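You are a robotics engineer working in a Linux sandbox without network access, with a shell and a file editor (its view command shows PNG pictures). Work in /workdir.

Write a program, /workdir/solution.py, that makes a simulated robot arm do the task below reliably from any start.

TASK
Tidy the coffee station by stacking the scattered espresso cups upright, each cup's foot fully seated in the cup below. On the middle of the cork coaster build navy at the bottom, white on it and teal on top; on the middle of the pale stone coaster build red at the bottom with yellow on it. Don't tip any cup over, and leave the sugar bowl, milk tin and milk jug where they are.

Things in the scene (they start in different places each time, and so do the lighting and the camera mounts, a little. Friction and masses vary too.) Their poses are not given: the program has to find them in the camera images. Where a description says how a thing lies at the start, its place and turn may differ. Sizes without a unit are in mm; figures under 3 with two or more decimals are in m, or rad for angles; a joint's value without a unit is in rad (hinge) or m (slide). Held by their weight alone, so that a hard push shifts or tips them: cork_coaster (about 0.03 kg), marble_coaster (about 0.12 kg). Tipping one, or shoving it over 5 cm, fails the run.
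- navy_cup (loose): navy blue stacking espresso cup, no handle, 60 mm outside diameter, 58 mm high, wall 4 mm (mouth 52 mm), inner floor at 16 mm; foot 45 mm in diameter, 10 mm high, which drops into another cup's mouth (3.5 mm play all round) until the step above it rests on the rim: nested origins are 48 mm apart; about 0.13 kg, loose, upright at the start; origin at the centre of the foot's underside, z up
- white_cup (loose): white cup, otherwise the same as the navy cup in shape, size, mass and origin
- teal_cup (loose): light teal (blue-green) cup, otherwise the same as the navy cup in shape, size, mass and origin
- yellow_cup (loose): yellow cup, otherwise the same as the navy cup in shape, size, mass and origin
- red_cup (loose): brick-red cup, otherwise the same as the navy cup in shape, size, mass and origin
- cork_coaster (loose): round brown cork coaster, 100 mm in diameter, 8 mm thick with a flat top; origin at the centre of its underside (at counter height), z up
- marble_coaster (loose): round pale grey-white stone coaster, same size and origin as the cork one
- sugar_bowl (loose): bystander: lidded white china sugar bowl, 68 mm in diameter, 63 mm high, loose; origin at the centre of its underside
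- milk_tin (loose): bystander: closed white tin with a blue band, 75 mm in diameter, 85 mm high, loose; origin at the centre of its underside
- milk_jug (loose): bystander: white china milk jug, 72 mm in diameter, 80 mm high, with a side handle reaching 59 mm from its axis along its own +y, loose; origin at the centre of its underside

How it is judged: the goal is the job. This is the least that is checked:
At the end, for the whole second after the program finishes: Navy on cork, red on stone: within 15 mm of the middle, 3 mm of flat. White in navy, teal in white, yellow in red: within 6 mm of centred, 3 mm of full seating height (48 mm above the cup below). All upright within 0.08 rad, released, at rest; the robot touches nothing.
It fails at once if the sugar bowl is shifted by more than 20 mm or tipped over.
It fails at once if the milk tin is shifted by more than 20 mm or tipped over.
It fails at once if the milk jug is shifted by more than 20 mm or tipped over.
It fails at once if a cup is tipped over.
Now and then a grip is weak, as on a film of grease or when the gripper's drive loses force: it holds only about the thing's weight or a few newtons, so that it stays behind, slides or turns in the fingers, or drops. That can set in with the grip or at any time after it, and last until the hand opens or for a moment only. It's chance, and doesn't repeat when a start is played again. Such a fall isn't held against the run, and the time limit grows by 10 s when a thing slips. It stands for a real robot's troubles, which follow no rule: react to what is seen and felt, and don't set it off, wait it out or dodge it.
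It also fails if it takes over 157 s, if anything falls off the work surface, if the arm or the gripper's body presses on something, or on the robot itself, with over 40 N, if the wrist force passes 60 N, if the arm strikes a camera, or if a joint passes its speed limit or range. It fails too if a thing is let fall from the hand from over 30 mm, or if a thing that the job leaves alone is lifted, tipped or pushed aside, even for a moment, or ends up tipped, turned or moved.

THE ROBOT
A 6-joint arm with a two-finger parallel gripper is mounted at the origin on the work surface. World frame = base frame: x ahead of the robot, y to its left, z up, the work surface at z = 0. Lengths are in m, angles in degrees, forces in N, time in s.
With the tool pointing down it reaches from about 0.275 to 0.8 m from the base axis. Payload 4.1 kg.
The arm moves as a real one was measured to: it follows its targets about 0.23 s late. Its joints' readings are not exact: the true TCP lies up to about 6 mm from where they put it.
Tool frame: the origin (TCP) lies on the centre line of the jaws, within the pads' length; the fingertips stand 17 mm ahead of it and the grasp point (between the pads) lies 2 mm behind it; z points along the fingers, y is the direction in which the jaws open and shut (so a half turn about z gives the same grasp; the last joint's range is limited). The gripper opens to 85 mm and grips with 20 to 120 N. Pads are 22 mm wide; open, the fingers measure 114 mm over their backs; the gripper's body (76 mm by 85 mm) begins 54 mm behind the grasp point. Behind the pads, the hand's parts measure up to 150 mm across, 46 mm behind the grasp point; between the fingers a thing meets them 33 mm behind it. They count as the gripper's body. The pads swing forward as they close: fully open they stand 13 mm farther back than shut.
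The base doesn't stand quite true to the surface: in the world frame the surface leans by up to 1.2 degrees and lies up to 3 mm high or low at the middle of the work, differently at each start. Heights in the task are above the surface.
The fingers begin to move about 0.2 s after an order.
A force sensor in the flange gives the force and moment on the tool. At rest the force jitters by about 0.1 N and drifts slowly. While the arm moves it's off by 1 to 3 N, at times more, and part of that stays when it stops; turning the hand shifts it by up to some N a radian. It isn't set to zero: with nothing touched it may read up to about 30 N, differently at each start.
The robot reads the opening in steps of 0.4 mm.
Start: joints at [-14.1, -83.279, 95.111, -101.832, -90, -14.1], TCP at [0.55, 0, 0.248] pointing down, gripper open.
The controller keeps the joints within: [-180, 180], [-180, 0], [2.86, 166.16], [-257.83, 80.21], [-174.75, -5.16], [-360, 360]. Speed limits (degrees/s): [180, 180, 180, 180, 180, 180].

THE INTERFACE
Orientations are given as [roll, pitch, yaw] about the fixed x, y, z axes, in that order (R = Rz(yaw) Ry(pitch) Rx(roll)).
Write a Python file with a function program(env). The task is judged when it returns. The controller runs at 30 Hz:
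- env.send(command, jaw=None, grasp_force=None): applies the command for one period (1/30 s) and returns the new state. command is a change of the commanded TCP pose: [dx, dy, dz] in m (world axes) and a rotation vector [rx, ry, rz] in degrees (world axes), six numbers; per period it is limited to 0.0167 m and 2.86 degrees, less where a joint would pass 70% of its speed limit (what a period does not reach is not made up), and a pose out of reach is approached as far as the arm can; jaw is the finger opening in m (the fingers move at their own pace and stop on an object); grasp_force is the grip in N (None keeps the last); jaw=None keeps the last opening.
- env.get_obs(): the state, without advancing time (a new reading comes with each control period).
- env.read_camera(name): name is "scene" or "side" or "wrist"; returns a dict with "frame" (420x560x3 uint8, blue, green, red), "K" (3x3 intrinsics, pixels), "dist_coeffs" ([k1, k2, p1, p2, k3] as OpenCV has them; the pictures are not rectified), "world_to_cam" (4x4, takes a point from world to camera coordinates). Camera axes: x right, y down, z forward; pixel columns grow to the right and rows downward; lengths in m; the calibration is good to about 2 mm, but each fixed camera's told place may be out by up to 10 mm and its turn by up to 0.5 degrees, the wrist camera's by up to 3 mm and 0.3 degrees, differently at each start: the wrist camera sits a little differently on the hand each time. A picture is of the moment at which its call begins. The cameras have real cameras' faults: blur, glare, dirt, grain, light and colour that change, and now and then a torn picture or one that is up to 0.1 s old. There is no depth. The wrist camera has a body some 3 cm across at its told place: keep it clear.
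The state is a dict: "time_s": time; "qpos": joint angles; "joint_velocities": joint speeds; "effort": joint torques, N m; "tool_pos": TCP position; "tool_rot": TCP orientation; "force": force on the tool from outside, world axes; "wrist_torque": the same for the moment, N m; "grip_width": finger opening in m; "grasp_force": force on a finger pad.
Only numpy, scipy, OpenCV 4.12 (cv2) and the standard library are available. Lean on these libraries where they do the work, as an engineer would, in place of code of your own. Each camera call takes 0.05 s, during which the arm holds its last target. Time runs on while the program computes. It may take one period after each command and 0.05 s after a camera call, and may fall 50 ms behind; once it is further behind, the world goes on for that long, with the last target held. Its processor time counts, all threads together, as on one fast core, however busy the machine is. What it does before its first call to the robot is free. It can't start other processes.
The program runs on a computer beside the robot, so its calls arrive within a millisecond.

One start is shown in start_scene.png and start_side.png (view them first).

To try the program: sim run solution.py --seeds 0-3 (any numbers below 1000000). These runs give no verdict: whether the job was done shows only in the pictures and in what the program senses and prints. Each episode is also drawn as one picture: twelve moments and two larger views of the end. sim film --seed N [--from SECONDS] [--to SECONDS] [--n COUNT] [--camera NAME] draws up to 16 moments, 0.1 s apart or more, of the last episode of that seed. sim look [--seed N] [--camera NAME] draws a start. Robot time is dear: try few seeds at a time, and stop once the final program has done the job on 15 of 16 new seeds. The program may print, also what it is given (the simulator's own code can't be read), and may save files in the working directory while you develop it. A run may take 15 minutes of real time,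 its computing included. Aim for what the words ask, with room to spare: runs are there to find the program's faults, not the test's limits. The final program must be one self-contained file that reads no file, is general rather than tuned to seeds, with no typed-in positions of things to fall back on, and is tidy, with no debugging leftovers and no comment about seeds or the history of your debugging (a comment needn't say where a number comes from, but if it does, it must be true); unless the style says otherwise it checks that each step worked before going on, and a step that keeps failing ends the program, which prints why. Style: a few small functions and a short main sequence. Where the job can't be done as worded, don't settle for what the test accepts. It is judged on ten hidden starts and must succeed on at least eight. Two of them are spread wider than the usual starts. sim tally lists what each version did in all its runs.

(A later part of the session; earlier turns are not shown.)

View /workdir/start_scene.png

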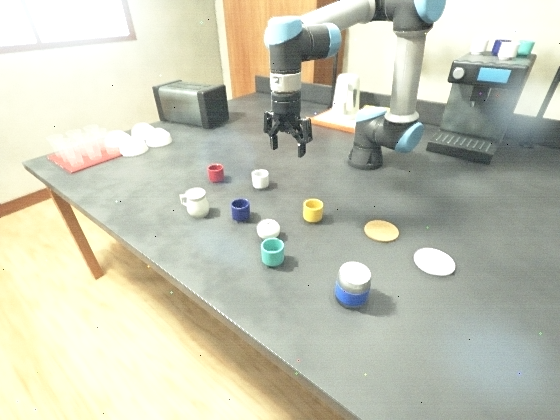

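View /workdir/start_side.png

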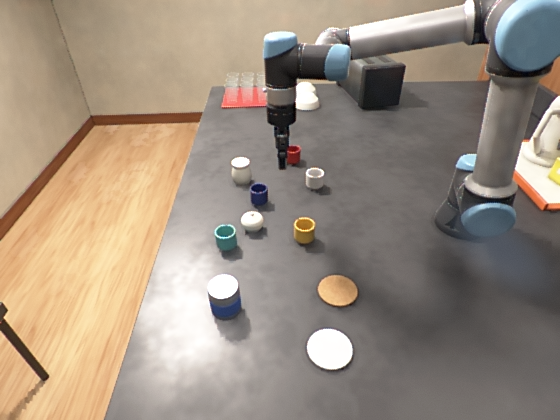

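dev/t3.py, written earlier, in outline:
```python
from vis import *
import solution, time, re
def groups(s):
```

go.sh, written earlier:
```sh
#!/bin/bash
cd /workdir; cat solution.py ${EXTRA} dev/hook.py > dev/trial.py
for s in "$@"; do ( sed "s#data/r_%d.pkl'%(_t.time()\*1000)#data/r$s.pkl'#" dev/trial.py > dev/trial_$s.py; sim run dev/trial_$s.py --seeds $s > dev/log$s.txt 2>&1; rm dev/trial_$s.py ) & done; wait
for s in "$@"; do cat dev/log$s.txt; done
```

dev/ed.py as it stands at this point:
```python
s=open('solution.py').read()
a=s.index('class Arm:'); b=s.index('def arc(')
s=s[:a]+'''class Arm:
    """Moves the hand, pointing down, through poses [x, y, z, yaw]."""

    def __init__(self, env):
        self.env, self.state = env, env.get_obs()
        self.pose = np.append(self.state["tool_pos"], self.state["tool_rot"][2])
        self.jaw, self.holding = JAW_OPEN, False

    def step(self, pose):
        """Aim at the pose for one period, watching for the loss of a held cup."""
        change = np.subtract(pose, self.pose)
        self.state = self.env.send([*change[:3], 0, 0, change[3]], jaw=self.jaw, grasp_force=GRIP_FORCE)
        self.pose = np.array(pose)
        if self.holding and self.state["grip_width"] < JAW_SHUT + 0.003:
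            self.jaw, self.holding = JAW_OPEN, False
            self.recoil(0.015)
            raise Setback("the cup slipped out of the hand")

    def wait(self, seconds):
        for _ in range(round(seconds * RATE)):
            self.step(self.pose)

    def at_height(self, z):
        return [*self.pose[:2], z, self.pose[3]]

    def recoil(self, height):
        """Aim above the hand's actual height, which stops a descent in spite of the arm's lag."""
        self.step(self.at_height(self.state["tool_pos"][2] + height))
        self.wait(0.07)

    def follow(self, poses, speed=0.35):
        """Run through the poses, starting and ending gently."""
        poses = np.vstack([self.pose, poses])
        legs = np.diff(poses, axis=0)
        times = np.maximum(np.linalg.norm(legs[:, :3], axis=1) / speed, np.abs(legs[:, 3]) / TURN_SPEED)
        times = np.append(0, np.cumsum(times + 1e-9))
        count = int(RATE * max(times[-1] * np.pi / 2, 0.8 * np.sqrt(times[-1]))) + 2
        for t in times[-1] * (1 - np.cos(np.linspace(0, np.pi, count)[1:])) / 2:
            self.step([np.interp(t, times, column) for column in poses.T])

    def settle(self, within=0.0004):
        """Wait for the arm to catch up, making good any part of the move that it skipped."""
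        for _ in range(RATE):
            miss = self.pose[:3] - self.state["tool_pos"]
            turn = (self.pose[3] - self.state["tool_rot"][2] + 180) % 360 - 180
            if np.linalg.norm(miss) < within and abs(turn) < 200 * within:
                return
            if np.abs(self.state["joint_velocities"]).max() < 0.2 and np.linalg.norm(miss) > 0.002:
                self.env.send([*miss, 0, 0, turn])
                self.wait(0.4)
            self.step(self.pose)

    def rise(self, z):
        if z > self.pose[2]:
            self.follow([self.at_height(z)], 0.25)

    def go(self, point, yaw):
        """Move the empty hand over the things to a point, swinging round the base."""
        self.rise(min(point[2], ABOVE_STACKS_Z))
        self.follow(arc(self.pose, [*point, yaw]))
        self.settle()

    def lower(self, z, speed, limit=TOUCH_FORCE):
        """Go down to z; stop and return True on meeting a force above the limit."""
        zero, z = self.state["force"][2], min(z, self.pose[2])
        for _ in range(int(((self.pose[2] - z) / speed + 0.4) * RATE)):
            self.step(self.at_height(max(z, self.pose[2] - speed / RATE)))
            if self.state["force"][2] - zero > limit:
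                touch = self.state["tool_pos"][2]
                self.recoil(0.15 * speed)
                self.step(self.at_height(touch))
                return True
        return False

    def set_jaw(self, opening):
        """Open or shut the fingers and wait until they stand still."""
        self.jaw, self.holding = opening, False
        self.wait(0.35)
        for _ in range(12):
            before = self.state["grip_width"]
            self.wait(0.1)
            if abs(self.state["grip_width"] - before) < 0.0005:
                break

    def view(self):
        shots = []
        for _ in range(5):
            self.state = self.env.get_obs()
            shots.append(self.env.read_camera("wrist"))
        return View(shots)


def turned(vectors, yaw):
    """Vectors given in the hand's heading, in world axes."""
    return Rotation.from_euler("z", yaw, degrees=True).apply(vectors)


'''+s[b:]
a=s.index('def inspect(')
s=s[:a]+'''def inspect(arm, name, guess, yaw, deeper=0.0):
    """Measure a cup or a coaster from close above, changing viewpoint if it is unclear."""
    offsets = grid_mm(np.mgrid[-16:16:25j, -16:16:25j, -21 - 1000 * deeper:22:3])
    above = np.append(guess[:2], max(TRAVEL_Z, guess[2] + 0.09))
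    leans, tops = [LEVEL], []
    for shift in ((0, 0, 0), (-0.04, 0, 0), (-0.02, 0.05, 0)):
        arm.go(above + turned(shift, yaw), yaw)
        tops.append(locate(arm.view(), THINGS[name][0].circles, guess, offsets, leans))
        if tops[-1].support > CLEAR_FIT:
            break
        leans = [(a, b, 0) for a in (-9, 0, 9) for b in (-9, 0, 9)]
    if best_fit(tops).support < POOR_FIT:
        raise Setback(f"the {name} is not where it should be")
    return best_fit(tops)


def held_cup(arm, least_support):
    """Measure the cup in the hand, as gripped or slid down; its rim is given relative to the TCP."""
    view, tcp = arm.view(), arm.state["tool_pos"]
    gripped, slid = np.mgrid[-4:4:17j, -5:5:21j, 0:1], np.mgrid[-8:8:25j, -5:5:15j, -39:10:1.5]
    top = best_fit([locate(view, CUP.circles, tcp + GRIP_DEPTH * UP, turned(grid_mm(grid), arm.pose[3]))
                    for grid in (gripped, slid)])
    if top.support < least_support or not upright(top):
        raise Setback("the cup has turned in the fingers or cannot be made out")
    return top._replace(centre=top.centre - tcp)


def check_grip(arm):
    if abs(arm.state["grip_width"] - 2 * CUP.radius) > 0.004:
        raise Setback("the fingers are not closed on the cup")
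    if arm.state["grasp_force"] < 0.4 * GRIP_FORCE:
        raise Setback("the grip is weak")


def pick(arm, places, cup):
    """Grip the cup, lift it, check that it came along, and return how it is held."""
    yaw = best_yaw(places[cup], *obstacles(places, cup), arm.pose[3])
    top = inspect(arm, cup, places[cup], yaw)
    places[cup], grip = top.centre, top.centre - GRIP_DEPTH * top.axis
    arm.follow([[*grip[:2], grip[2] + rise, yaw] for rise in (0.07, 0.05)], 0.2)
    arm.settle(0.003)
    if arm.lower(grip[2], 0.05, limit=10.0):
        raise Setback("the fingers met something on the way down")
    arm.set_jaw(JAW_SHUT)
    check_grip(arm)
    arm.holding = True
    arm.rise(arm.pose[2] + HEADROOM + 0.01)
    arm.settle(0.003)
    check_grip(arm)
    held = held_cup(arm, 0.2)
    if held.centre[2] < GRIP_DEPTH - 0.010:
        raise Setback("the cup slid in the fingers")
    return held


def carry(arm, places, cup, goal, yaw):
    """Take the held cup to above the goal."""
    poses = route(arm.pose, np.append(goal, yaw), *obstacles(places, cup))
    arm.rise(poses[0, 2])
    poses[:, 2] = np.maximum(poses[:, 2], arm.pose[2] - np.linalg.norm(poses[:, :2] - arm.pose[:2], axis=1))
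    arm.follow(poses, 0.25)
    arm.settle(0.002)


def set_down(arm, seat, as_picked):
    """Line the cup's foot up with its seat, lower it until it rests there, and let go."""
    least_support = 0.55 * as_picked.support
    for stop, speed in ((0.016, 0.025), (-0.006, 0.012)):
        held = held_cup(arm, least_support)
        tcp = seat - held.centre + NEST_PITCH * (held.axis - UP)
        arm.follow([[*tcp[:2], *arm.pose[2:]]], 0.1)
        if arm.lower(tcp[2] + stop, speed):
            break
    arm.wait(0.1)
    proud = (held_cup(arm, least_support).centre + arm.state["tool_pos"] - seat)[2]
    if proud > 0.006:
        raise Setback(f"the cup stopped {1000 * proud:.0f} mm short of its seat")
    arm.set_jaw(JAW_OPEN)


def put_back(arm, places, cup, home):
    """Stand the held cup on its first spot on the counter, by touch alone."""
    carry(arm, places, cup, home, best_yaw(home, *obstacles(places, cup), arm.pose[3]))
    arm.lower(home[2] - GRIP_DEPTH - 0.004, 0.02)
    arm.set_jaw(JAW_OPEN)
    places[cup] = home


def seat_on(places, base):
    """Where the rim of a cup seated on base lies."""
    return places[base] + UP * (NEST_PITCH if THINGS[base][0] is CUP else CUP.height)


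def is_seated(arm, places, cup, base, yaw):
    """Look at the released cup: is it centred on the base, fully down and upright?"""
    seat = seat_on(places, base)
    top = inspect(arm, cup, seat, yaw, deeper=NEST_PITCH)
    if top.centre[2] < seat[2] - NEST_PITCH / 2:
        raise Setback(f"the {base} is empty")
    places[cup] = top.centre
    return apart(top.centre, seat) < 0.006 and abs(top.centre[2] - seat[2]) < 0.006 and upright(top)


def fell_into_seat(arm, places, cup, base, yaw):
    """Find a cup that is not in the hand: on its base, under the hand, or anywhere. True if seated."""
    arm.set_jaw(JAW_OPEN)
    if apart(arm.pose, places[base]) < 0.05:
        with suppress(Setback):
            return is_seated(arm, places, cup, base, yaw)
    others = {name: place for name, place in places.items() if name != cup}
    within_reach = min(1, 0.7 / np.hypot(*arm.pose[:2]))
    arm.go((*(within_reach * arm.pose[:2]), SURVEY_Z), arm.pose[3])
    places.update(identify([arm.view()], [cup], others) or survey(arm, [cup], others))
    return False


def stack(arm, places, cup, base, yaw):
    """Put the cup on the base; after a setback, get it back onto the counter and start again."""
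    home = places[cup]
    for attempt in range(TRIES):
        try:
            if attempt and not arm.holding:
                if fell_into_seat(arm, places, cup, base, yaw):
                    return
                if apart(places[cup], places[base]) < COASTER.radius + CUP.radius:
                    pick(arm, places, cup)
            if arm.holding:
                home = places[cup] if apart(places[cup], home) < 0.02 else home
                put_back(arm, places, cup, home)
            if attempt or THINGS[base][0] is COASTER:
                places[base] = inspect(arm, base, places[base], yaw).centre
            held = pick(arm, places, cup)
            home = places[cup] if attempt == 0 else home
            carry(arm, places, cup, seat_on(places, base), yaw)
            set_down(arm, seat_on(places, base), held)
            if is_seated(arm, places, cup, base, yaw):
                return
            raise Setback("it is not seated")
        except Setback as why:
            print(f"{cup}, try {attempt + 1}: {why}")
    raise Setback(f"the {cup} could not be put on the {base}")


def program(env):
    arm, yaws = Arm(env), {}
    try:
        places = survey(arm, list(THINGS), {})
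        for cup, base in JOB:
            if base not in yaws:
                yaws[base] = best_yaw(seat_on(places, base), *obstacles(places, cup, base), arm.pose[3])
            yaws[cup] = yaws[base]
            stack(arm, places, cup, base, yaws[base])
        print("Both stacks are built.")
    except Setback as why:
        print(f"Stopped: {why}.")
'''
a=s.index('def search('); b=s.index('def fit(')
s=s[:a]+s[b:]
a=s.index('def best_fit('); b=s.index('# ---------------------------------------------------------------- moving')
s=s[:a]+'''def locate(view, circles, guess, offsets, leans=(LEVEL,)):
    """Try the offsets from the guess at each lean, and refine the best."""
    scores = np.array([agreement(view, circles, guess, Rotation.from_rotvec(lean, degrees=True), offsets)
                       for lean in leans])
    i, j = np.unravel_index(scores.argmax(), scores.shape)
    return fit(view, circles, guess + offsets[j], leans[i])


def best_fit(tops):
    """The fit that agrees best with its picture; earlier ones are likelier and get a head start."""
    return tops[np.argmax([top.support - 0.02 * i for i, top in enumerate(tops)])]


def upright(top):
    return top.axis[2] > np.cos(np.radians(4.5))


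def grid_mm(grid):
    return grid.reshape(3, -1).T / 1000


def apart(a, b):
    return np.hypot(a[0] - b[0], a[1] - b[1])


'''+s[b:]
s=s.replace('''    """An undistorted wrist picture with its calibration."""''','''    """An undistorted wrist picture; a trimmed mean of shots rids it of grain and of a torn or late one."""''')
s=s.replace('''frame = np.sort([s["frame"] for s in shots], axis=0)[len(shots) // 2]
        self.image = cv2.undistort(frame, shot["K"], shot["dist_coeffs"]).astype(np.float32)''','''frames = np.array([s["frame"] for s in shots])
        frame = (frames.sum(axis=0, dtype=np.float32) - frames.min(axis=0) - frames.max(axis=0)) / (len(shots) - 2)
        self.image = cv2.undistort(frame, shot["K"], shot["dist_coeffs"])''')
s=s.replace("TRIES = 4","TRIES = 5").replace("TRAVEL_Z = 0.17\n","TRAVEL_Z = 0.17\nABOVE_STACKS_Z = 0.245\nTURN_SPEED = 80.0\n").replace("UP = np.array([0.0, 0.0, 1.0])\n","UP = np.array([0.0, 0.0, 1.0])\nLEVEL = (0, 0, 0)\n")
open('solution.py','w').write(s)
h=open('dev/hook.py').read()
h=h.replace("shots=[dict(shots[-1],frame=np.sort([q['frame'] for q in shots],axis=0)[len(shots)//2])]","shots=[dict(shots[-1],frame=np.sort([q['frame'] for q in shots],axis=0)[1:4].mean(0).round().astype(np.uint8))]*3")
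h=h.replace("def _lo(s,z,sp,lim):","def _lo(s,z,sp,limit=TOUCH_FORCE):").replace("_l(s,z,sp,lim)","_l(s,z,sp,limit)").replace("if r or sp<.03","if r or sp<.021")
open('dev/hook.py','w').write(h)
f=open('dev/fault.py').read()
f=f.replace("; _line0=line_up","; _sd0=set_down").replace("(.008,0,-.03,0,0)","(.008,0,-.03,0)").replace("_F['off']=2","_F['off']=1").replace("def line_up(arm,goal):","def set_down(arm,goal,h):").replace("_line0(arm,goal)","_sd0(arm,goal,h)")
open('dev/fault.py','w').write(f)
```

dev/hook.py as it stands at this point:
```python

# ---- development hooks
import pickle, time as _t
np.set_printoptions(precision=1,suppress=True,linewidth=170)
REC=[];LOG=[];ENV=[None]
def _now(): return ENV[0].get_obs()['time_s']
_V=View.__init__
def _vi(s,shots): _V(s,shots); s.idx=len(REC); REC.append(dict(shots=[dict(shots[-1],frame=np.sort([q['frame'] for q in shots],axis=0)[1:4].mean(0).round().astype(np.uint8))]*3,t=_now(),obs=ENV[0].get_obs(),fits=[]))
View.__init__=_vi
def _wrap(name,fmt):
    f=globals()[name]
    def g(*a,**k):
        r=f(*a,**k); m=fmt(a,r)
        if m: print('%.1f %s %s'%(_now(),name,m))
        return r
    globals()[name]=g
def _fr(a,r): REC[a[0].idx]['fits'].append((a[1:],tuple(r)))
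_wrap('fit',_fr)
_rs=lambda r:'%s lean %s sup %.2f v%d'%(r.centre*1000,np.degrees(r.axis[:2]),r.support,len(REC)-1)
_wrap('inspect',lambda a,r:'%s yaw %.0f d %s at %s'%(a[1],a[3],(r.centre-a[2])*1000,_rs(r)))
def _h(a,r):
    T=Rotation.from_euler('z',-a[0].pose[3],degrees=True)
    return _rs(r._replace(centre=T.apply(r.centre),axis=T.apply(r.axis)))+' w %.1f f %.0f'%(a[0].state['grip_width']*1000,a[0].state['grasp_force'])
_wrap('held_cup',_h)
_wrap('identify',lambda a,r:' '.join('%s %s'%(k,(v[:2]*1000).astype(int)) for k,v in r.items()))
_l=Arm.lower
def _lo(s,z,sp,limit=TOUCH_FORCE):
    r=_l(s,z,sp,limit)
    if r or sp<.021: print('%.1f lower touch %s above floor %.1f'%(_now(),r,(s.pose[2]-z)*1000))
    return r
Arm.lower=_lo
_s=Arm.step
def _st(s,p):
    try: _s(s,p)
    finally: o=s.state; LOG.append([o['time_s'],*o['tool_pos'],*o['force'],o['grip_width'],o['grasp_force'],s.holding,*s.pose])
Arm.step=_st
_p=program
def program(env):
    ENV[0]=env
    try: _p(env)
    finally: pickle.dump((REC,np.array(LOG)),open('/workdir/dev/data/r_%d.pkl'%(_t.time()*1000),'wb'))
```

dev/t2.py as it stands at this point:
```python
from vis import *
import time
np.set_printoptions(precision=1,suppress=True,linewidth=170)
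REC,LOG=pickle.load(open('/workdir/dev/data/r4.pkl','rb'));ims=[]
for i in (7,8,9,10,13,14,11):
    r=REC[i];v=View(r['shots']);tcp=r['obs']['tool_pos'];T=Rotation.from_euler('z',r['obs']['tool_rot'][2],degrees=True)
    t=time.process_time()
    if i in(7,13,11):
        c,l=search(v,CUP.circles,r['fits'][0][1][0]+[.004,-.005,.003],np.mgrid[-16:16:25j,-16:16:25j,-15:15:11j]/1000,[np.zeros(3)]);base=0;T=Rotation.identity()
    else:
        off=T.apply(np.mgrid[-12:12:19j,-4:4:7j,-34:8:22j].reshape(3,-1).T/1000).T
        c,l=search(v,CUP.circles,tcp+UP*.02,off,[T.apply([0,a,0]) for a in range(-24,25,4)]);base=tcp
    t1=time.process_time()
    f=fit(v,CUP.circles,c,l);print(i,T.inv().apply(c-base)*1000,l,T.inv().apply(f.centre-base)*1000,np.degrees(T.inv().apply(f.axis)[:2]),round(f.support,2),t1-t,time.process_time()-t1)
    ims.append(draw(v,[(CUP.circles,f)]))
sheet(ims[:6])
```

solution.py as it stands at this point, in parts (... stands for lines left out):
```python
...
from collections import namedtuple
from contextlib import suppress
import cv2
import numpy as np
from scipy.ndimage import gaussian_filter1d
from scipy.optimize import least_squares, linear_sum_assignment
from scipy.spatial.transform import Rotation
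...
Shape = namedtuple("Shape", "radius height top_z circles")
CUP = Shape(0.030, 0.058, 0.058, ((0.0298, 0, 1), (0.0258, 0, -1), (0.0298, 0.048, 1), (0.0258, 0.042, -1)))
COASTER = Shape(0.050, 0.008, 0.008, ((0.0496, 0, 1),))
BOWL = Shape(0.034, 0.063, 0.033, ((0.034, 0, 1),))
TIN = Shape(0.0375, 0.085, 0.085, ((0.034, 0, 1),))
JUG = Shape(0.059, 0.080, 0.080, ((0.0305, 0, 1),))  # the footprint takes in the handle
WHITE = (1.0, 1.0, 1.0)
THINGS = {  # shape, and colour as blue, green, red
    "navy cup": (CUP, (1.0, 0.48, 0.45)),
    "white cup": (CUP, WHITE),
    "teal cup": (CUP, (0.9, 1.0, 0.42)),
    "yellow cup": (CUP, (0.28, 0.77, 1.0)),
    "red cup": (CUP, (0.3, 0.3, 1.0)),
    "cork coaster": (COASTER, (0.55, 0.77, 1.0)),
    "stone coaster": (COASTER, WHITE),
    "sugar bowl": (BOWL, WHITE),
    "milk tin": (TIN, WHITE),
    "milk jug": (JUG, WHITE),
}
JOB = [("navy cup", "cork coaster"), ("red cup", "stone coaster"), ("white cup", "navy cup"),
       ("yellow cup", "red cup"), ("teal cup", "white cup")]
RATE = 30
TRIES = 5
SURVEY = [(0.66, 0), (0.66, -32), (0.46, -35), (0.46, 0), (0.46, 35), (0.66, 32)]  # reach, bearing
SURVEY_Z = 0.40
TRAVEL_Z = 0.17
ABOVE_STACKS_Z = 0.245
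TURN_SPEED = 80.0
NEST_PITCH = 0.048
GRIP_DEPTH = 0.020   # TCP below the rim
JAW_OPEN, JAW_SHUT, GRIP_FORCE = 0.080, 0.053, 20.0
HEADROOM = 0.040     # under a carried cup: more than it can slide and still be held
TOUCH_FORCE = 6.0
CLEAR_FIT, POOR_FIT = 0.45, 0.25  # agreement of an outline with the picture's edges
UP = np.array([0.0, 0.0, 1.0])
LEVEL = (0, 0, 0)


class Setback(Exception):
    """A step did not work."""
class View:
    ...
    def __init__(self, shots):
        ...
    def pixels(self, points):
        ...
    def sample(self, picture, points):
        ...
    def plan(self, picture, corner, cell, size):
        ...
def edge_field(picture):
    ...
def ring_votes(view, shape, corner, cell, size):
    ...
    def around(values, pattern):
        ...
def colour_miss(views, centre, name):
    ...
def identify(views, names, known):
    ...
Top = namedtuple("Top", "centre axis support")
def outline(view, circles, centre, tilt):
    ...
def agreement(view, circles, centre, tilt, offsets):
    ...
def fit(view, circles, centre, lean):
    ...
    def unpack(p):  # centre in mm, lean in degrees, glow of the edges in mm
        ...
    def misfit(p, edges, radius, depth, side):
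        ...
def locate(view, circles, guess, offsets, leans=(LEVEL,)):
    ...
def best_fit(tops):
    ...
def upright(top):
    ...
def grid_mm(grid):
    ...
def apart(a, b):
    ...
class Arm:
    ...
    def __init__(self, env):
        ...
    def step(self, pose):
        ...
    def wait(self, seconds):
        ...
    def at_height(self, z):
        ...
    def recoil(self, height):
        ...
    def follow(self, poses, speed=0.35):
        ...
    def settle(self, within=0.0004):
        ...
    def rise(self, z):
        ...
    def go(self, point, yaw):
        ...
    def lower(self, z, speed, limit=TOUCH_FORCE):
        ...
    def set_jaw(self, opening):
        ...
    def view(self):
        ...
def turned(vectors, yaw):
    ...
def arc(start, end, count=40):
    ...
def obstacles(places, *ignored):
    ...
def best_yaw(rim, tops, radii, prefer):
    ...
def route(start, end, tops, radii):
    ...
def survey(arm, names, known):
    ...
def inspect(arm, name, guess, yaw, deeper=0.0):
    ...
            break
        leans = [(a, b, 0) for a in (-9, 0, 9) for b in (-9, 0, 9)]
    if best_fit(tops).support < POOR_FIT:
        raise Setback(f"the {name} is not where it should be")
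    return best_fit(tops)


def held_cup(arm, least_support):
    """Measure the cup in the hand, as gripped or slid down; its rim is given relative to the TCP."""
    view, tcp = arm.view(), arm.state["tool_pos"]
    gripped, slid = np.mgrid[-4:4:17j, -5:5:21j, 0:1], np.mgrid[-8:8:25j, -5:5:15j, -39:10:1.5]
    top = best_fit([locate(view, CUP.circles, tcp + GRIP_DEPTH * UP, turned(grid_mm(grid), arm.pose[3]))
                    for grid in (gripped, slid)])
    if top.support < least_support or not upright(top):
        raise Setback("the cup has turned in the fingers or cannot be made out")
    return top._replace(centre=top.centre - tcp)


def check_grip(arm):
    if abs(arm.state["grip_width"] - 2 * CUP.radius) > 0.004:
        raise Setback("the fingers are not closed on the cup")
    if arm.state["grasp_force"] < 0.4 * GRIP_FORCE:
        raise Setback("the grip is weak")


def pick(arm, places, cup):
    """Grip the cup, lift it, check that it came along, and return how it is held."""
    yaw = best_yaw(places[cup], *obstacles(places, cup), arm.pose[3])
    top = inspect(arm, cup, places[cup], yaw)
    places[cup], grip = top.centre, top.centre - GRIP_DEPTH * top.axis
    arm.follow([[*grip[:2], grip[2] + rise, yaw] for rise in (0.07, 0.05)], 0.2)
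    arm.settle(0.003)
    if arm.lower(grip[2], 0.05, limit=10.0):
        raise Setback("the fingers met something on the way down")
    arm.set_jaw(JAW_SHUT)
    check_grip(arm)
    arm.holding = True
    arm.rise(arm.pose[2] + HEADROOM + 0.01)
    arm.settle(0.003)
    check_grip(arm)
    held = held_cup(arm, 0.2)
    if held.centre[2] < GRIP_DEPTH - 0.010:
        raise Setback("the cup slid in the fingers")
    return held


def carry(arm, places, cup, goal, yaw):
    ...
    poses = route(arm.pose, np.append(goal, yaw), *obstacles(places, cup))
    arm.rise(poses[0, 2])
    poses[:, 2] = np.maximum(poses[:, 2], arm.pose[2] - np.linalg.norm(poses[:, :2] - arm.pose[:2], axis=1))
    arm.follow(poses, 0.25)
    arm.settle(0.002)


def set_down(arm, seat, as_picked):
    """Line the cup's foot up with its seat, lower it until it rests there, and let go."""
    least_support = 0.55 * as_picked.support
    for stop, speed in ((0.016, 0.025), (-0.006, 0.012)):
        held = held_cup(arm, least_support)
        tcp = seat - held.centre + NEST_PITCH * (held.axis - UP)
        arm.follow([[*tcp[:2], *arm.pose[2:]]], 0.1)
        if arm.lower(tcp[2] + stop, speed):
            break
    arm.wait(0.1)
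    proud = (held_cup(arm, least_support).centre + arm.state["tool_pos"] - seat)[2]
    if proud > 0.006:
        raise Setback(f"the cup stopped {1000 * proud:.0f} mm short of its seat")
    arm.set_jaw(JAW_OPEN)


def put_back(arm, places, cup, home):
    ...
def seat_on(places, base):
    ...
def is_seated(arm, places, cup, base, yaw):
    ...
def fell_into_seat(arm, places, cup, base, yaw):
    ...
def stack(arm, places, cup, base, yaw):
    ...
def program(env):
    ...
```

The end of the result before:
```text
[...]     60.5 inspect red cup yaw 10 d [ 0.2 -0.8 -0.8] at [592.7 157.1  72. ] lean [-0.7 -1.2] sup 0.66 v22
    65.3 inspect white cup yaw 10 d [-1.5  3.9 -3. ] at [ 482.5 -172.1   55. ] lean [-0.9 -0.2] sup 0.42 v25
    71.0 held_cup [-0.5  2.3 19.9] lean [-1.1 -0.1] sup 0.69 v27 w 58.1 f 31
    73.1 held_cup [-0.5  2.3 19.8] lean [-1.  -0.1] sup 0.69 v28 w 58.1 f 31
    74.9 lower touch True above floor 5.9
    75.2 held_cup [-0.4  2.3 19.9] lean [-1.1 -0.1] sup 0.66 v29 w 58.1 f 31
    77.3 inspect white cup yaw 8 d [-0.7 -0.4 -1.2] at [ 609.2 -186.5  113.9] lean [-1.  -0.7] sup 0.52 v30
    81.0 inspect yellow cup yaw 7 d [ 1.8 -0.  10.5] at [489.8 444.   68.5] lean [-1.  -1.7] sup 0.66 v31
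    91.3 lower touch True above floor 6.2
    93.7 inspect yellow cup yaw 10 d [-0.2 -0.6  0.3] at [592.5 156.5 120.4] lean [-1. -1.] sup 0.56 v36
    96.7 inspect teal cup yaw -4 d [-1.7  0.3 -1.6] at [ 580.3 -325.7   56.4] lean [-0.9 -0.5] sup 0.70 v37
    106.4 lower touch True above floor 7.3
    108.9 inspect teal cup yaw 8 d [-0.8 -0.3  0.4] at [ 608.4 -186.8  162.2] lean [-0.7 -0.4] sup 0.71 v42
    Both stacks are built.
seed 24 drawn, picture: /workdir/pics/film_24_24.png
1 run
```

```bash
cd /workdir/dev; python3 - <<'E'
from t3 import *
REC,L=pickle.load(open('data/r20.pkl','rb'));ims=[]
for i in (8,9,10,14,15,24,25):
    r=REC[i];print(i,r['t'],[((c-r['obs']['tool_pos'])*1000,np.degrees(ax[:2]),round(float(s),2)) for a,(c,ax,s) in r['fits']])
    if i!=14: ims.append(draw(View(r['shots']),[(CUP.circles,r['fits'][0][1])] if i in(9,10) else [],(150,170,350,370),3))
sheet(ims)
E
```

View /workdir/dev/m.png

```text
8 22.3083 [(array([ 0.7,  0.4, 20.1]), array([-0.3,  1. ]), 0.6), (array([ 0.7,  0.4, 20.1]), array([-0.3,  1. ]), 0.6)]
9 26.575 [(array([ 1.3,  0.5, 22.7]), array([0., 1.]), 0.43), (array([ 1.3,  0.3, 22.8]), array([0. , 0.9]), 0.43)]
10 28.7583 [(array([ 1.8,  0.9, 23.7]), array([0.1, 1.1]), 0.33), (array([ 1.7,  0.6, 23.2]), array([0.2, 0.6]), 0.33)]
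14 52.3 [(array([ 0.7,  0.7, 22. ]), array([-0.7,  1.4]), 0.37), (array([ 1. ,  0.6, 22.5]), array([-0.4,  1.2]), 0.4)]
15 54.5 [(array([ 1.4,  0.6, 23. ]), array([-0.1,  1.1]), 0.33), (array([ 1.4,  0.5, 23.1]), array([-0. ,  1.1]), 0.33)]
24 103.6833 [(array([ 1. ,  0.6, 22.7]), array([-0.4,  1.2]), 0.39), (array([ 1.1,  0.5, 22.7]), array([-0.3,  1.1]), 0.4)]
25 105.8333 [(array([ 1.3,  0.8, 23.4]), array([-0.2,  1.1]), 0.31), (array([ 1.3,  0.6, 23.2]), array([-0.2,  0.8]), 0.31)]
```

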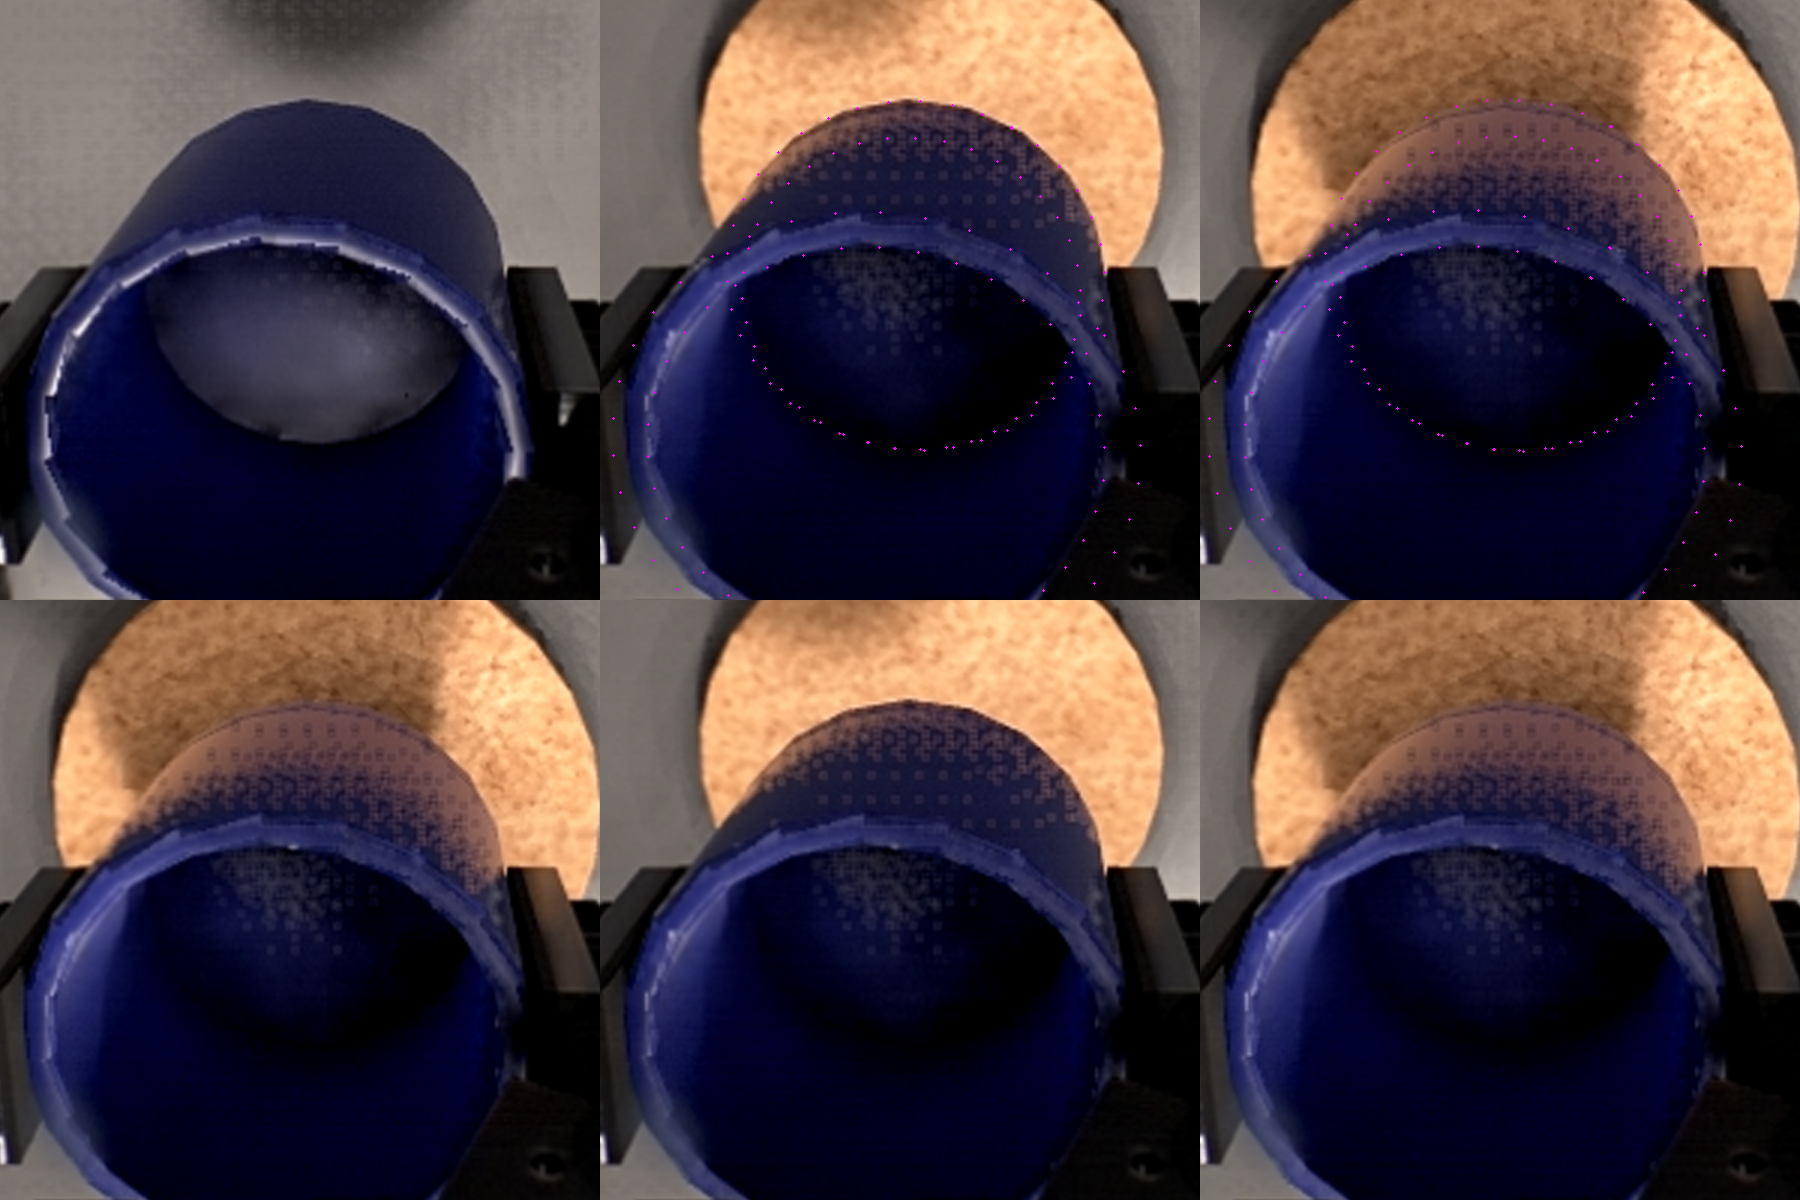

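```bash
cd /workdir; cat > dev/ed.py <<'E'
s=open('solution.py').read()
a=s.index('def held_cup('); b=s.index('def check_grip(')
s=s[:a]+'''def held_cup(arm, before=None):
    """The cup's pose in the hand; an earlier measurement stands unless the picture clearly refutes it."""
    view, tcp, yaw = arm.view(), arm.state["tool_pos"], arm.pose[3]
    gripped, slid = np.mgrid[-4:4:17j, -5:5:21j, 0:1], np.mgrid[-8:8:25j, -5:5:15j, -39:10:1.5]
    top = best_fit([locate(view, CUP.circles, tcp + GRIP_DEPTH * UP, turned(grid_mm(grid), yaw))
                    for grid in (gripped, slid)])
    if before:
        tilt, _ = Rotation.align_vectors(turned(before.axis, yaw), UP)
        still = agreement(view, CUP.circles, tcp + turned(before.centre, yaw), tilt, np.zeros((1, 3)))[0]
        if top.support < max(0.3, still + 0.08):
            return before
    if top.support < 0.2 or not upright(top):
        raise Setback("the cup has turned in the fingers or cannot be made out")
    return Top(turned(top.centre - tcp, -yaw), turned(top.axis, -yaw), top.support)


'''+s[b:]
s=s.replace("held_cup(arm, 0.2)","held_cup(arm)")
s=s.replace('''def set_down(arm, seat, as_picked):''','''def set_down(arm, seat, held):''').replace('''    least_support = 0.55 * as_picked.support
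''','').replace("held_cup(arm, least_support)","held_cup(arm, held)")
s=s.replace("tcp = seat - held.centre + NEST_PITCH * (held.axis - UP)","tcp = seat - turned(held.centre - NEST_PITCH * (held.axis - UP), arm.pose[3])")
s=s.replace('''    proud = (held_cup(arm, held).centre + arm.state["tool_pos"] - seat)[2]''','''    proud = held_cup(arm, held).centre[2] + arm.state["tool_pos"][2] - seat[2]''')
s=s.replace("CLEAR_FIT, POOR_FIT = 0.45, 0.25","CLEAR_FIT, POOR_FIT = 0.40, 0.25")
open('solution.py','w').write(s)
h=open('dev/hook.py').read()
h=h.replace("T=Rotation.from_euler('z',-a[0].pose[3],degrees=True)","T=Rotation.identity()\n    if len(a)>1 and r is a[1]: return None")
open('dev/hook.py','w').write(h)
E
python3 dev/ed.py
(cat dev/fault.py; echo "PLAN={'red cup':'above','teal cup':'above'}") > dev/f2.py
(EXTRA=dev/f1.py dev/go.sh 20 > /dev/null &  sleep 2; EXTRA=dev/f2.py dev/go.sh 25 >/dev/null & sleep 2; dev/go.sh 26 27 > /dev/null; wait); cat dev/log2[0567].txt
```

```text
seed 20: ran (125.55 s, 2.02 s of it while the program computed)
  peaks (forces smoothed over 0.04 s; joint_speed as a share of its limit): {'wrist_N': 19.04, 'joint_speed': 0.4}
  printed:
    13.4 identify navy cup [ 624 -136] white cup [ 462 -105] teal cup [ 504 -465] yellow cup [658  95] red cup [482 198] cork coaster [428 364] stone coaster [ 398 -207] sugar bowl [654  -2] milk tin [680 340] milk jug [ 698 -332]
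    15.3 inspect cork coaster yaw 30 d [-0.1  2.9 -2.2] at [427.9 366.9   5.8] lean [-1.2  0.1] sup 0.89 v6
    18.6 inspect navy cup yaw 33 d [-0.9 -1.2  6.8] at [ 623.1 -137.2   64.8] lean [-1.1  1.1] sup 0.55 v7
    22.4 held_cup [ 0.9 -0.  19.9] lean [0.3 1.1] sup 0.60 v8 w 58.5 f 22
    30.4 lower touch True above floor 5.9
    33.0 inspect navy cup yaw 30 d [-0.6  0.3  0.4] at [427.3 367.3  64.3] lean [-0.2  1. ] sup 0.58 v12
    36.4 inspect stone coaster yaw 32 d [1.1 0.2 3.6] at [ 399.1 -207.8   11.6] lean [-0.7  1.2] sup 0.94 v13
    39.1 inspect red cup yaw 32 d [-0.7  0.2  0.2] at [481.3 198.2  58.2] lean [-0.8  0.6] sup 0.67 v14
    43.0 held_cup [ 0.7 -0.3 21.3] lean [0.2 0.3] sup 0.53 v15 w 60.4 f 22
    50.1 lower touch True above floor 7.9
    52.6 inspect red cup yaw 32 d [-0.3  0.8  1. ] at [ 398.7 -207.    70.5] lean [0.2 1.5] sup 0.67 v19
    54.0 inspect white cup yaw 32 d [ 0.6 -1.9  3. ] at [ 462.6 -107.9   61. ] lean [-0.9  0.9] sup 0.82 v20
    57.8 held_cup [ 0.9  0.1 20.8] lean [0.4 1.1] sup 0.56 v21 w 60.4 f 22
    INJECT open
    white cup, try 1: the cup slipped out of the hand
    65.1 inspect white cup yaw 30 d [-1.  -1.  -0.8] at [426.3 366.3 111.5] lean [-1.   0.2] sup 0.80 v23
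    67.4 inspect yellow cup yaw 63 d [-2.3 -0.6  5.7] at [655.7  95.4  63.7] lean [-0.9  1.1] sup 0.82 v24
    71.2 held_cup [ 1.   0.2 19.3] lean [0.9 1.3] sup 0.62 v25 w 60.4 f 22
    INJECT offset
    77.9 lower touch True above floor 15.3
    yellow cup, try 1: the cup stopped 9 mm short of its seat
    85.7 lower touch True above floor 4.4
    89.6 inspect red cup yaw 32 d [ 1.  -0.8  0.3] at [ 399.7 -207.8   70.8] lean [0.1 1.4] sup 0.68 v29
    92.2 inspect yellow cup yaw 63 d [-0.1  0.5  0. ] at [655.6  95.9  63.7] lean [-1.   1.1] sup 0.81 v30
    96.0 held_cup [ 0.9  0.2 18.8] lean [0.9 1.3] sup 0.62 v31 w 60.4 f 22
    103.4 lower touch True above floor 5.2
    105.8 inspect yellow cup yaw 32 d [-0.9  0.6 -0.1] at [ 398.8 -207.3  118.8] lean [-0.5  1.2] sup 0.71 v35
    107.9 inspect teal cup yaw 32 d [ 0.5  1.2 10.1] at [ 504.5 -464.8   68.1] lean [-0.4  1.3] sup 0.72 v36
    111.6 held_cup [ 1.2  0.2 19.7] lean [0.7 1.2] sup 0.62 v37 w 60.4 f 22
    121.8 lower touch True above floor 6.4
    124.2 inspect teal cup yaw 30 d [-0.6  0.2  0.6] at [425.7 366.5 160.2] lean [-0.7  0.3] sup 0.74 v41
    Both stacks are built.
seed 20 drawn, picture: /workdir/pics/film_25_20.png
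1 run
seed 25: ran (131.97 s, 1.87 s of it while the program computed)
  peaks (forces smoothed over 0.04 s; joint_speed as a share of its limit): {'wrist_N': 19.9, 'joint_speed': 0.51}
  printed:
    13.2 identify navy cup [ 428 -403] white cup [410 449] teal cup [ 518 -211] yellow cup [506  56] red cup [ 674 -229] cork coaster [408 162] stone coaster [722  56] sugar bowl [592 -40] milk tin [698 294] milk jug [ 666 -341]
    15.5 inspect cork coaster yaw 32 d [0.4 0.1 3.9] at [408.4 162.1  11.9] lean [ 0.9 -0.3] sup 0.91 v6
    18.9 inspect navy cup yaw 32 d [-2.2 -0.9  6.1] at [ 425.8 -404.9   64.1] lean [1.6 0.7] sup 0.62 v7
    22.7 held_cup [ 0.9  1.5 21.6] lean [ 1.2 -0.5] sup 0.42 v8 w 59.3 f 22
    30.6 lower touch True above floor 6.0
    33.1 inspect navy cup yaw 32 d [1.  0.3 0. ] at [409.4 162.4  69.9] lean [0.7 0.3] sup 0.64 v12
    35.4 inspect stone coaster yaw 29 d [-2.8 -2.6  1.7] at [719.2  53.4   9.7] lean [ 1.1 -0.4] sup 0.94 v13
    37.5 inspect red cup yaw 86 d [-3.  -3.5  3.5] at [ 671.  -233.5   61.5] lean [0.7 0.8] sup 0.70 v14
    red cup, try 1: the cup slipped out of the hand
    43.9 identify red cup [ 668 -234]
    46.4 inspect stone coaster yaw 29 d [-0.2  0.3 -0.1] at [719.   53.7   9.6] lean [ 1.  -0.1] sup 0.94 v16
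    48.5 inspect red cup yaw 86 d [1.6 0.4 3.3] at [ 669.6 -233.6   61.3] lean [0.9 1.1] sup 0.69 v17
    52.3 held_cup [ 1.2  1.9 20. ] lean [ 1.1 -0.4] sup 0.44 v18 w 58.1 f 23
    INJECT open
    red cup, try 2: the cup slipped out of the hand
    58.7 inspect red cup yaw 29 d [-15.8 -10.6  12.6] at [703.2  43.1  80.2] lean [ 0.7 -0. ] sup 0.51 v20
    59.7 inspect red cup yaw 29 d [ -3.2  -3.1 -12.4] at [700.   40.   67.8] lean [0.9 0.6] sup 0.69 v21
    63.5 held_cup [ 0.   1.7 19.7] lean [ 0.9 -0.1] sup 0.56 v22 w 59.6 f 22
    70.0 lower touch True above floor 8.2
    73.5 inspect stone coaster yaw 29 d [-0.  -0.  -0.1] at [719.   53.7   9.5] lean [1.1 0.1] sup 0.94 v23
    75.6 inspect red cup yaw 86 d [-1.4 -0.   3.5] at [ 672.6 -230.    61.5] lean [0.9 1. ] sup 0.69 v24
    79.4 held_cup [ 1.   1.8 19.5] lean [ 1.1 -0.6] sup 0.45 v25 w 59.3 f 22
    85.9 lower touch True above floor 5.8
    88.3 inspect red cup yaw 29 d [1.1 0.8 0.6] at [720.1  54.4  68.1] lean [0.9 0.6] sup 0.69 v29
    91.4 inspect white cup yaw 28 d [ 2.3 -2.4  2.6] at [412.3 447.6  60.6] lean [0.7 0. ] sup 0.70 v30
    95.2 held_cup [-0.2  1.4 20.4] lean [ 0.5 -0.6] sup 0.66 v31 w 59.3 f 22
    101.7 lower touch True above floor 5.8
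    104.1 inspect white cup yaw 32 d [ 0.7  0.3 -0.8] at [410.1 162.8 117.1] lean [0.7 0.3] sup 0.67 v35
    105.7 inspect yellow cup yaw 1 d [ 0.5 -1.8  3.9] at [506.5  54.2  61.9] lean [0.8 0.2] sup 0.73 v36
    109.5 held_cup [-0.5  1.7 19.7] lean [0.9 0.1] sup 0.61 v37 w 58.9 f 22
    115.5 lower touch True above floor 6.3
    117.9 inspect yellow cup yaw 29 d [0.7 0.6 0. ] at [720.8  55.1 116.1] lean [0.9 0.2] sup 0.67 v41
    120.2 inspect teal cup yaw 28 d [-2.7 -1.1  4.7] at [ 515.3 -213.1   62.7] lean [1.1 0.5] sup 0.72 v42
    124.0 held_cup [ 0.4  1.6 20.5] lean [ 1.2 -0.3] sup 0.56 v43 w 58.1 f 23
    INJECT open
    teal cup, try 1: the cup slipped out of the hand
    130.7 inspect teal cup yaw 32 d [ 0.4 -0.1 -0.2] at [410.5 162.7 164.9] lean [1.2 0.3] sup 0.72 v45
    Both stacks are built.
seed 25 drawn, picture: /workdir/pics/film_26_25.png
1 run
seed 26: stopped at 150.94 s: the force at the wrist passed 60 N (150.94 s, 3.36 s of it while the program computed)
  peaks (forces smoothed over 0.04 s; joint_speed as a share of its limit): {'wrist_N': 61.86, 'joint_speed': 0.4}
  printed:
    13.4 identify navy cup [508 -24] white cup [390 186] teal cup [ 486 -207] yellow cup [676 236] red cup [ 584 -215] cork coaster [ 460 -382] stone coaster [480 512] sugar bowl [654 -14] milk tin [714 348] milk jug [ 672 -339]
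    17.8 inspect cork coaster yaw 30 d [-1.2 -1.4  3.9] at [ 458.8 -383.4   11.9] lean [0.4 0.9] sup 0.87 v6
    22.7 inspect navy cup yaw 32 d [-1.  -1.8 -1.3] at [507.  -25.8  56.7] lean [-0.5  0.9] sup 0.41 v9
    navy cup, try 1: the cup slipped out of the hand
    29.4 identify navy cup [394 178]
    32.1 inspect cork coaster yaw 30 d [ 0.1 -0.1  0.3] at [ 458.9 -383.5   12.1] lean [0.1 0.4] sup 0.87 v11
    35.5 inspect navy cup yaw 29 d [-4.1  7.  -1.9] at [389.9 185.   56.1] lean [-0.1  0.4] sup 0.56 v12
    39.4 held_cup [ 0.9  0.6 21.8] lean [0.6 0.2] sup 0.41 v13 w 60.4 f 22
    47.5 lower touch True above floor 7.0
    50.1 inspect navy cup yaw 30 d [-0.5  0.6 -1. ] at [ 458.4 -382.9   69.1] lean [0.2 1.2] sup 0.71 v17
    55.2 inspect stone coaster yaw 32 d [ 0.2  2.1 -1.5] at [480.2 514.1   6.5] lean [-0.2 -0.1] sup 0.90 v18
    59.4 inspect red cup yaw -10 d [-0.4 -0.3  2.4] at [ 583.6 -216.3   60.4] lean [0.2 0.6] sup 0.52 v19
    63.2 held_cup [ 0.4  0.5 20.4] lean [0.3 0. ] sup 0.38 v20 w 60.0 f 22
    72.4 lower touch True above floor 6.7
    74.9 inspect red cup yaw 32 d [0.5 0.3 0.8] at [480.7 514.4  65.3] lean [0.4 0.3] sup 0.61 v24
    white cup, try 1: the white cup is not where it should be
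    82.2 identify white cup [640   0]
    86.1 inspect navy cup yaw 30 d [-0.1 -0.3 -0.1] at [ 458.3 -383.2   69. ] lean [0.3 1.1] sup 0.74 v29
    91.3 inspect white cup yaw 30 d [ 16.6 -12.5   8.1] at [656.6 -12.5  66.1] lean [-1.4 -0.4] sup 0.32 v32
    white cup, try 2: the fingers are not closed on the cup
    97.6 identify white cup [678 229]
    100.5 inspect navy cup yaw 30 d [-0.   0.1 -0.1] at [ 458.3 -383.1   68.9] lean [0.3 1.1] sup 0.73 v34
    104.2 inspect white cup yaw 34 d [-3.7  5.1  0.8] at [674.3 235.1  58.8] lean [-0.   0.4] sup 0.77 v35
    108.0 held_cup [ 0.5  0.7 19.8] lean [0.8 0.4] sup 0.44 v36 w 59.3 f 22
    113.5 held_cup [ 0.8  0.4 16.6] lean [ 0.9 -0.4] sup 0.48 v37 w 58.1 f 25
    117.0 lower touch True above floor 8.1
    119.5 inspect white cup yaw 30 d [0.1 0.5 2.3] at [ 458.4 -382.6  119.2] lean [0.4 0.9] sup 0.61 v40
    yellow cup, try 1: the yellow cup is not where it should be
    140.5 identify yellow cup [ 464 -388]
    142.6 inspect red cup yaw 32 d [-0.   0.1 -0.1] at [480.7 514.4  65.2] lean [0.4 0.2] sup 0.61 v51
    150.2 inspect yellow cup yaw 30 d [-10.5   4.1 -13.2] at [ 453.5 -383.9   44.8] lean [10.1 -9.4] sup 0.34 v54
seed 26 drawn, picture: /workdir/pics/film_27_26.png
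1 run
seed 27: ran (101.18 s, 1.98 s of it while the program computed)
  peaks (forces smoothed over 0.04 s; joint_speed as a share of its limit): {'wrist_N': 13.43, 'joint_speed': 0.4}
  printed:
    13.3 identify navy cup [ 438 -410] white cup [470  20] teal cup [512 128] yellow cup [ 462 -158] red cup [ 698 -146] cork coaster [536 316] stone coaster [688 215] sugar bowl [672 -36] milk tin [722 332] milk jug [ 720 -296]
    15.2 inspect cork coaster yaw 31 d [-0.2 -0.4  7.3] at [535.8 315.6  15.3] lean [ 0.1 -1.2] sup 0.92 v6
    19.4 inspect navy cup yaw 32 d [ 1.6  1.7 -3.6] at [ 439.6 -408.3   54.4] lean [-0.9 -0.2] sup 0.67 v7
    23.3 held_cup [ 0.2 -1.8 21.2] lean [-0.6  0.2] sup 0.53 v8 w 59.6 f 22
    32.4 lower touch True above floor 8.4
    34.8 inspect navy cup yaw 31 d [-0.6 -1.  -0.1] at [535.2 314.7  73.2] lean [-1.2 -0.4] sup 0.60 v12
    36.5 inspect stone coaster yaw 37 d [-0.6  0.6  9.2] at [687.4 216.6  17.2] lean [-0.3 -0.8] sup 0.94 v13
    38.9 inspect red cup yaw 68 d [2.1 2.7 4.5] at [ 700.1 -143.3   62.5] lean [-0.8 -0.1] sup 0.67 v14
    42.7 held_cup [-0.1 -1.9 19.1] lean [-0.6 -0.1] sup 0.49 v15 w 59.6 f 22
    51.6 lower touch True above floor 6.5
    54.0 inspect red cup yaw 37 d [-0.1 -0.7  0.1] at [687.3 215.9  75.2] lean [-0.8 -0.3] sup 0.69 v19
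    56.2 inspect white cup yaw 37 d [3.3 2.4 2.7] at [473.3  22.4  60.7] lean [-1.1  0.1] sup 0.55 v20
    60.0 held_cup [-0.7 -1.9 19.9] lean [-0.7  0.2] sup 0.53 v21 w 58.1 f 22
    66.7 lower touch True above floor 7.1
    69.2 inspect white cup yaw 31 d [ 0.1 -0.7  1.4] at [535.3 314.  122.6] lean [-1.2 -0.4] sup 0.56 v25
    72.2 inspect yellow cup yaw 31 d [2.3 2.6 0.7] at [ 464.3 -155.4   58.7] lean [-0.9  0.1] sup 0.63 v26
    76.0 held_cup [-0.3 -1.8 19.7] lean [-0.6  0.4] sup 0.57 v27 w 60.0 f 22
    83.3 lower touch True above floor 6.7
    85.7 inspect yellow cup yaw 37 d [-0.2 -0.9  0.5] at [687.2 215.  123.8] lean [-0.9 -0.4] sup 0.68 v31
    87.4 inspect teal cup yaw 39 d [1.2 0.8 4.3] at [513.2 128.8  62.3] lean [-1.  -0.3] sup 0.74 v32
    91.3 held_cup [-0.7 -1.7 19.9] lean [-0.9  0.4] sup 0.60 v33 w 60.0 f 22
    97.4 lower touch True above floor 5.3
    99.9 inspect teal cup yaw 31 d [ 0.  -0.8 -1.2] at [535.3 313.2 169.4] lean [-0.8 -0.5] sup 0.69 v37
    Both stacks are built.
seed 27 drawn, picture: /workdir/pics/film_28_27.png
1 run
```

```bash
cd /workdir/dev; python3 - <<'E'
from t3 import *
REC,L=pickle.load(open('data/r26.pkl','rb'))
for i in (7,8,9): print([(c*1000,round(float(s),2)) for a,(c,ax,s) in REC[i]['fits']])
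sheet([View(REC[i]['shots']).image.astype(np.uint8) for i in (0,3,7,9,10,13)])
E
```

View /workdir/dev/m.png

```text
[(array([506.7, -24.8,  57.7]), 0.26)]
[(array([507. , -25.5,  58.1]), 0.36)]
[(array([507. , -25.8,  56.7]), 0.41)]
```

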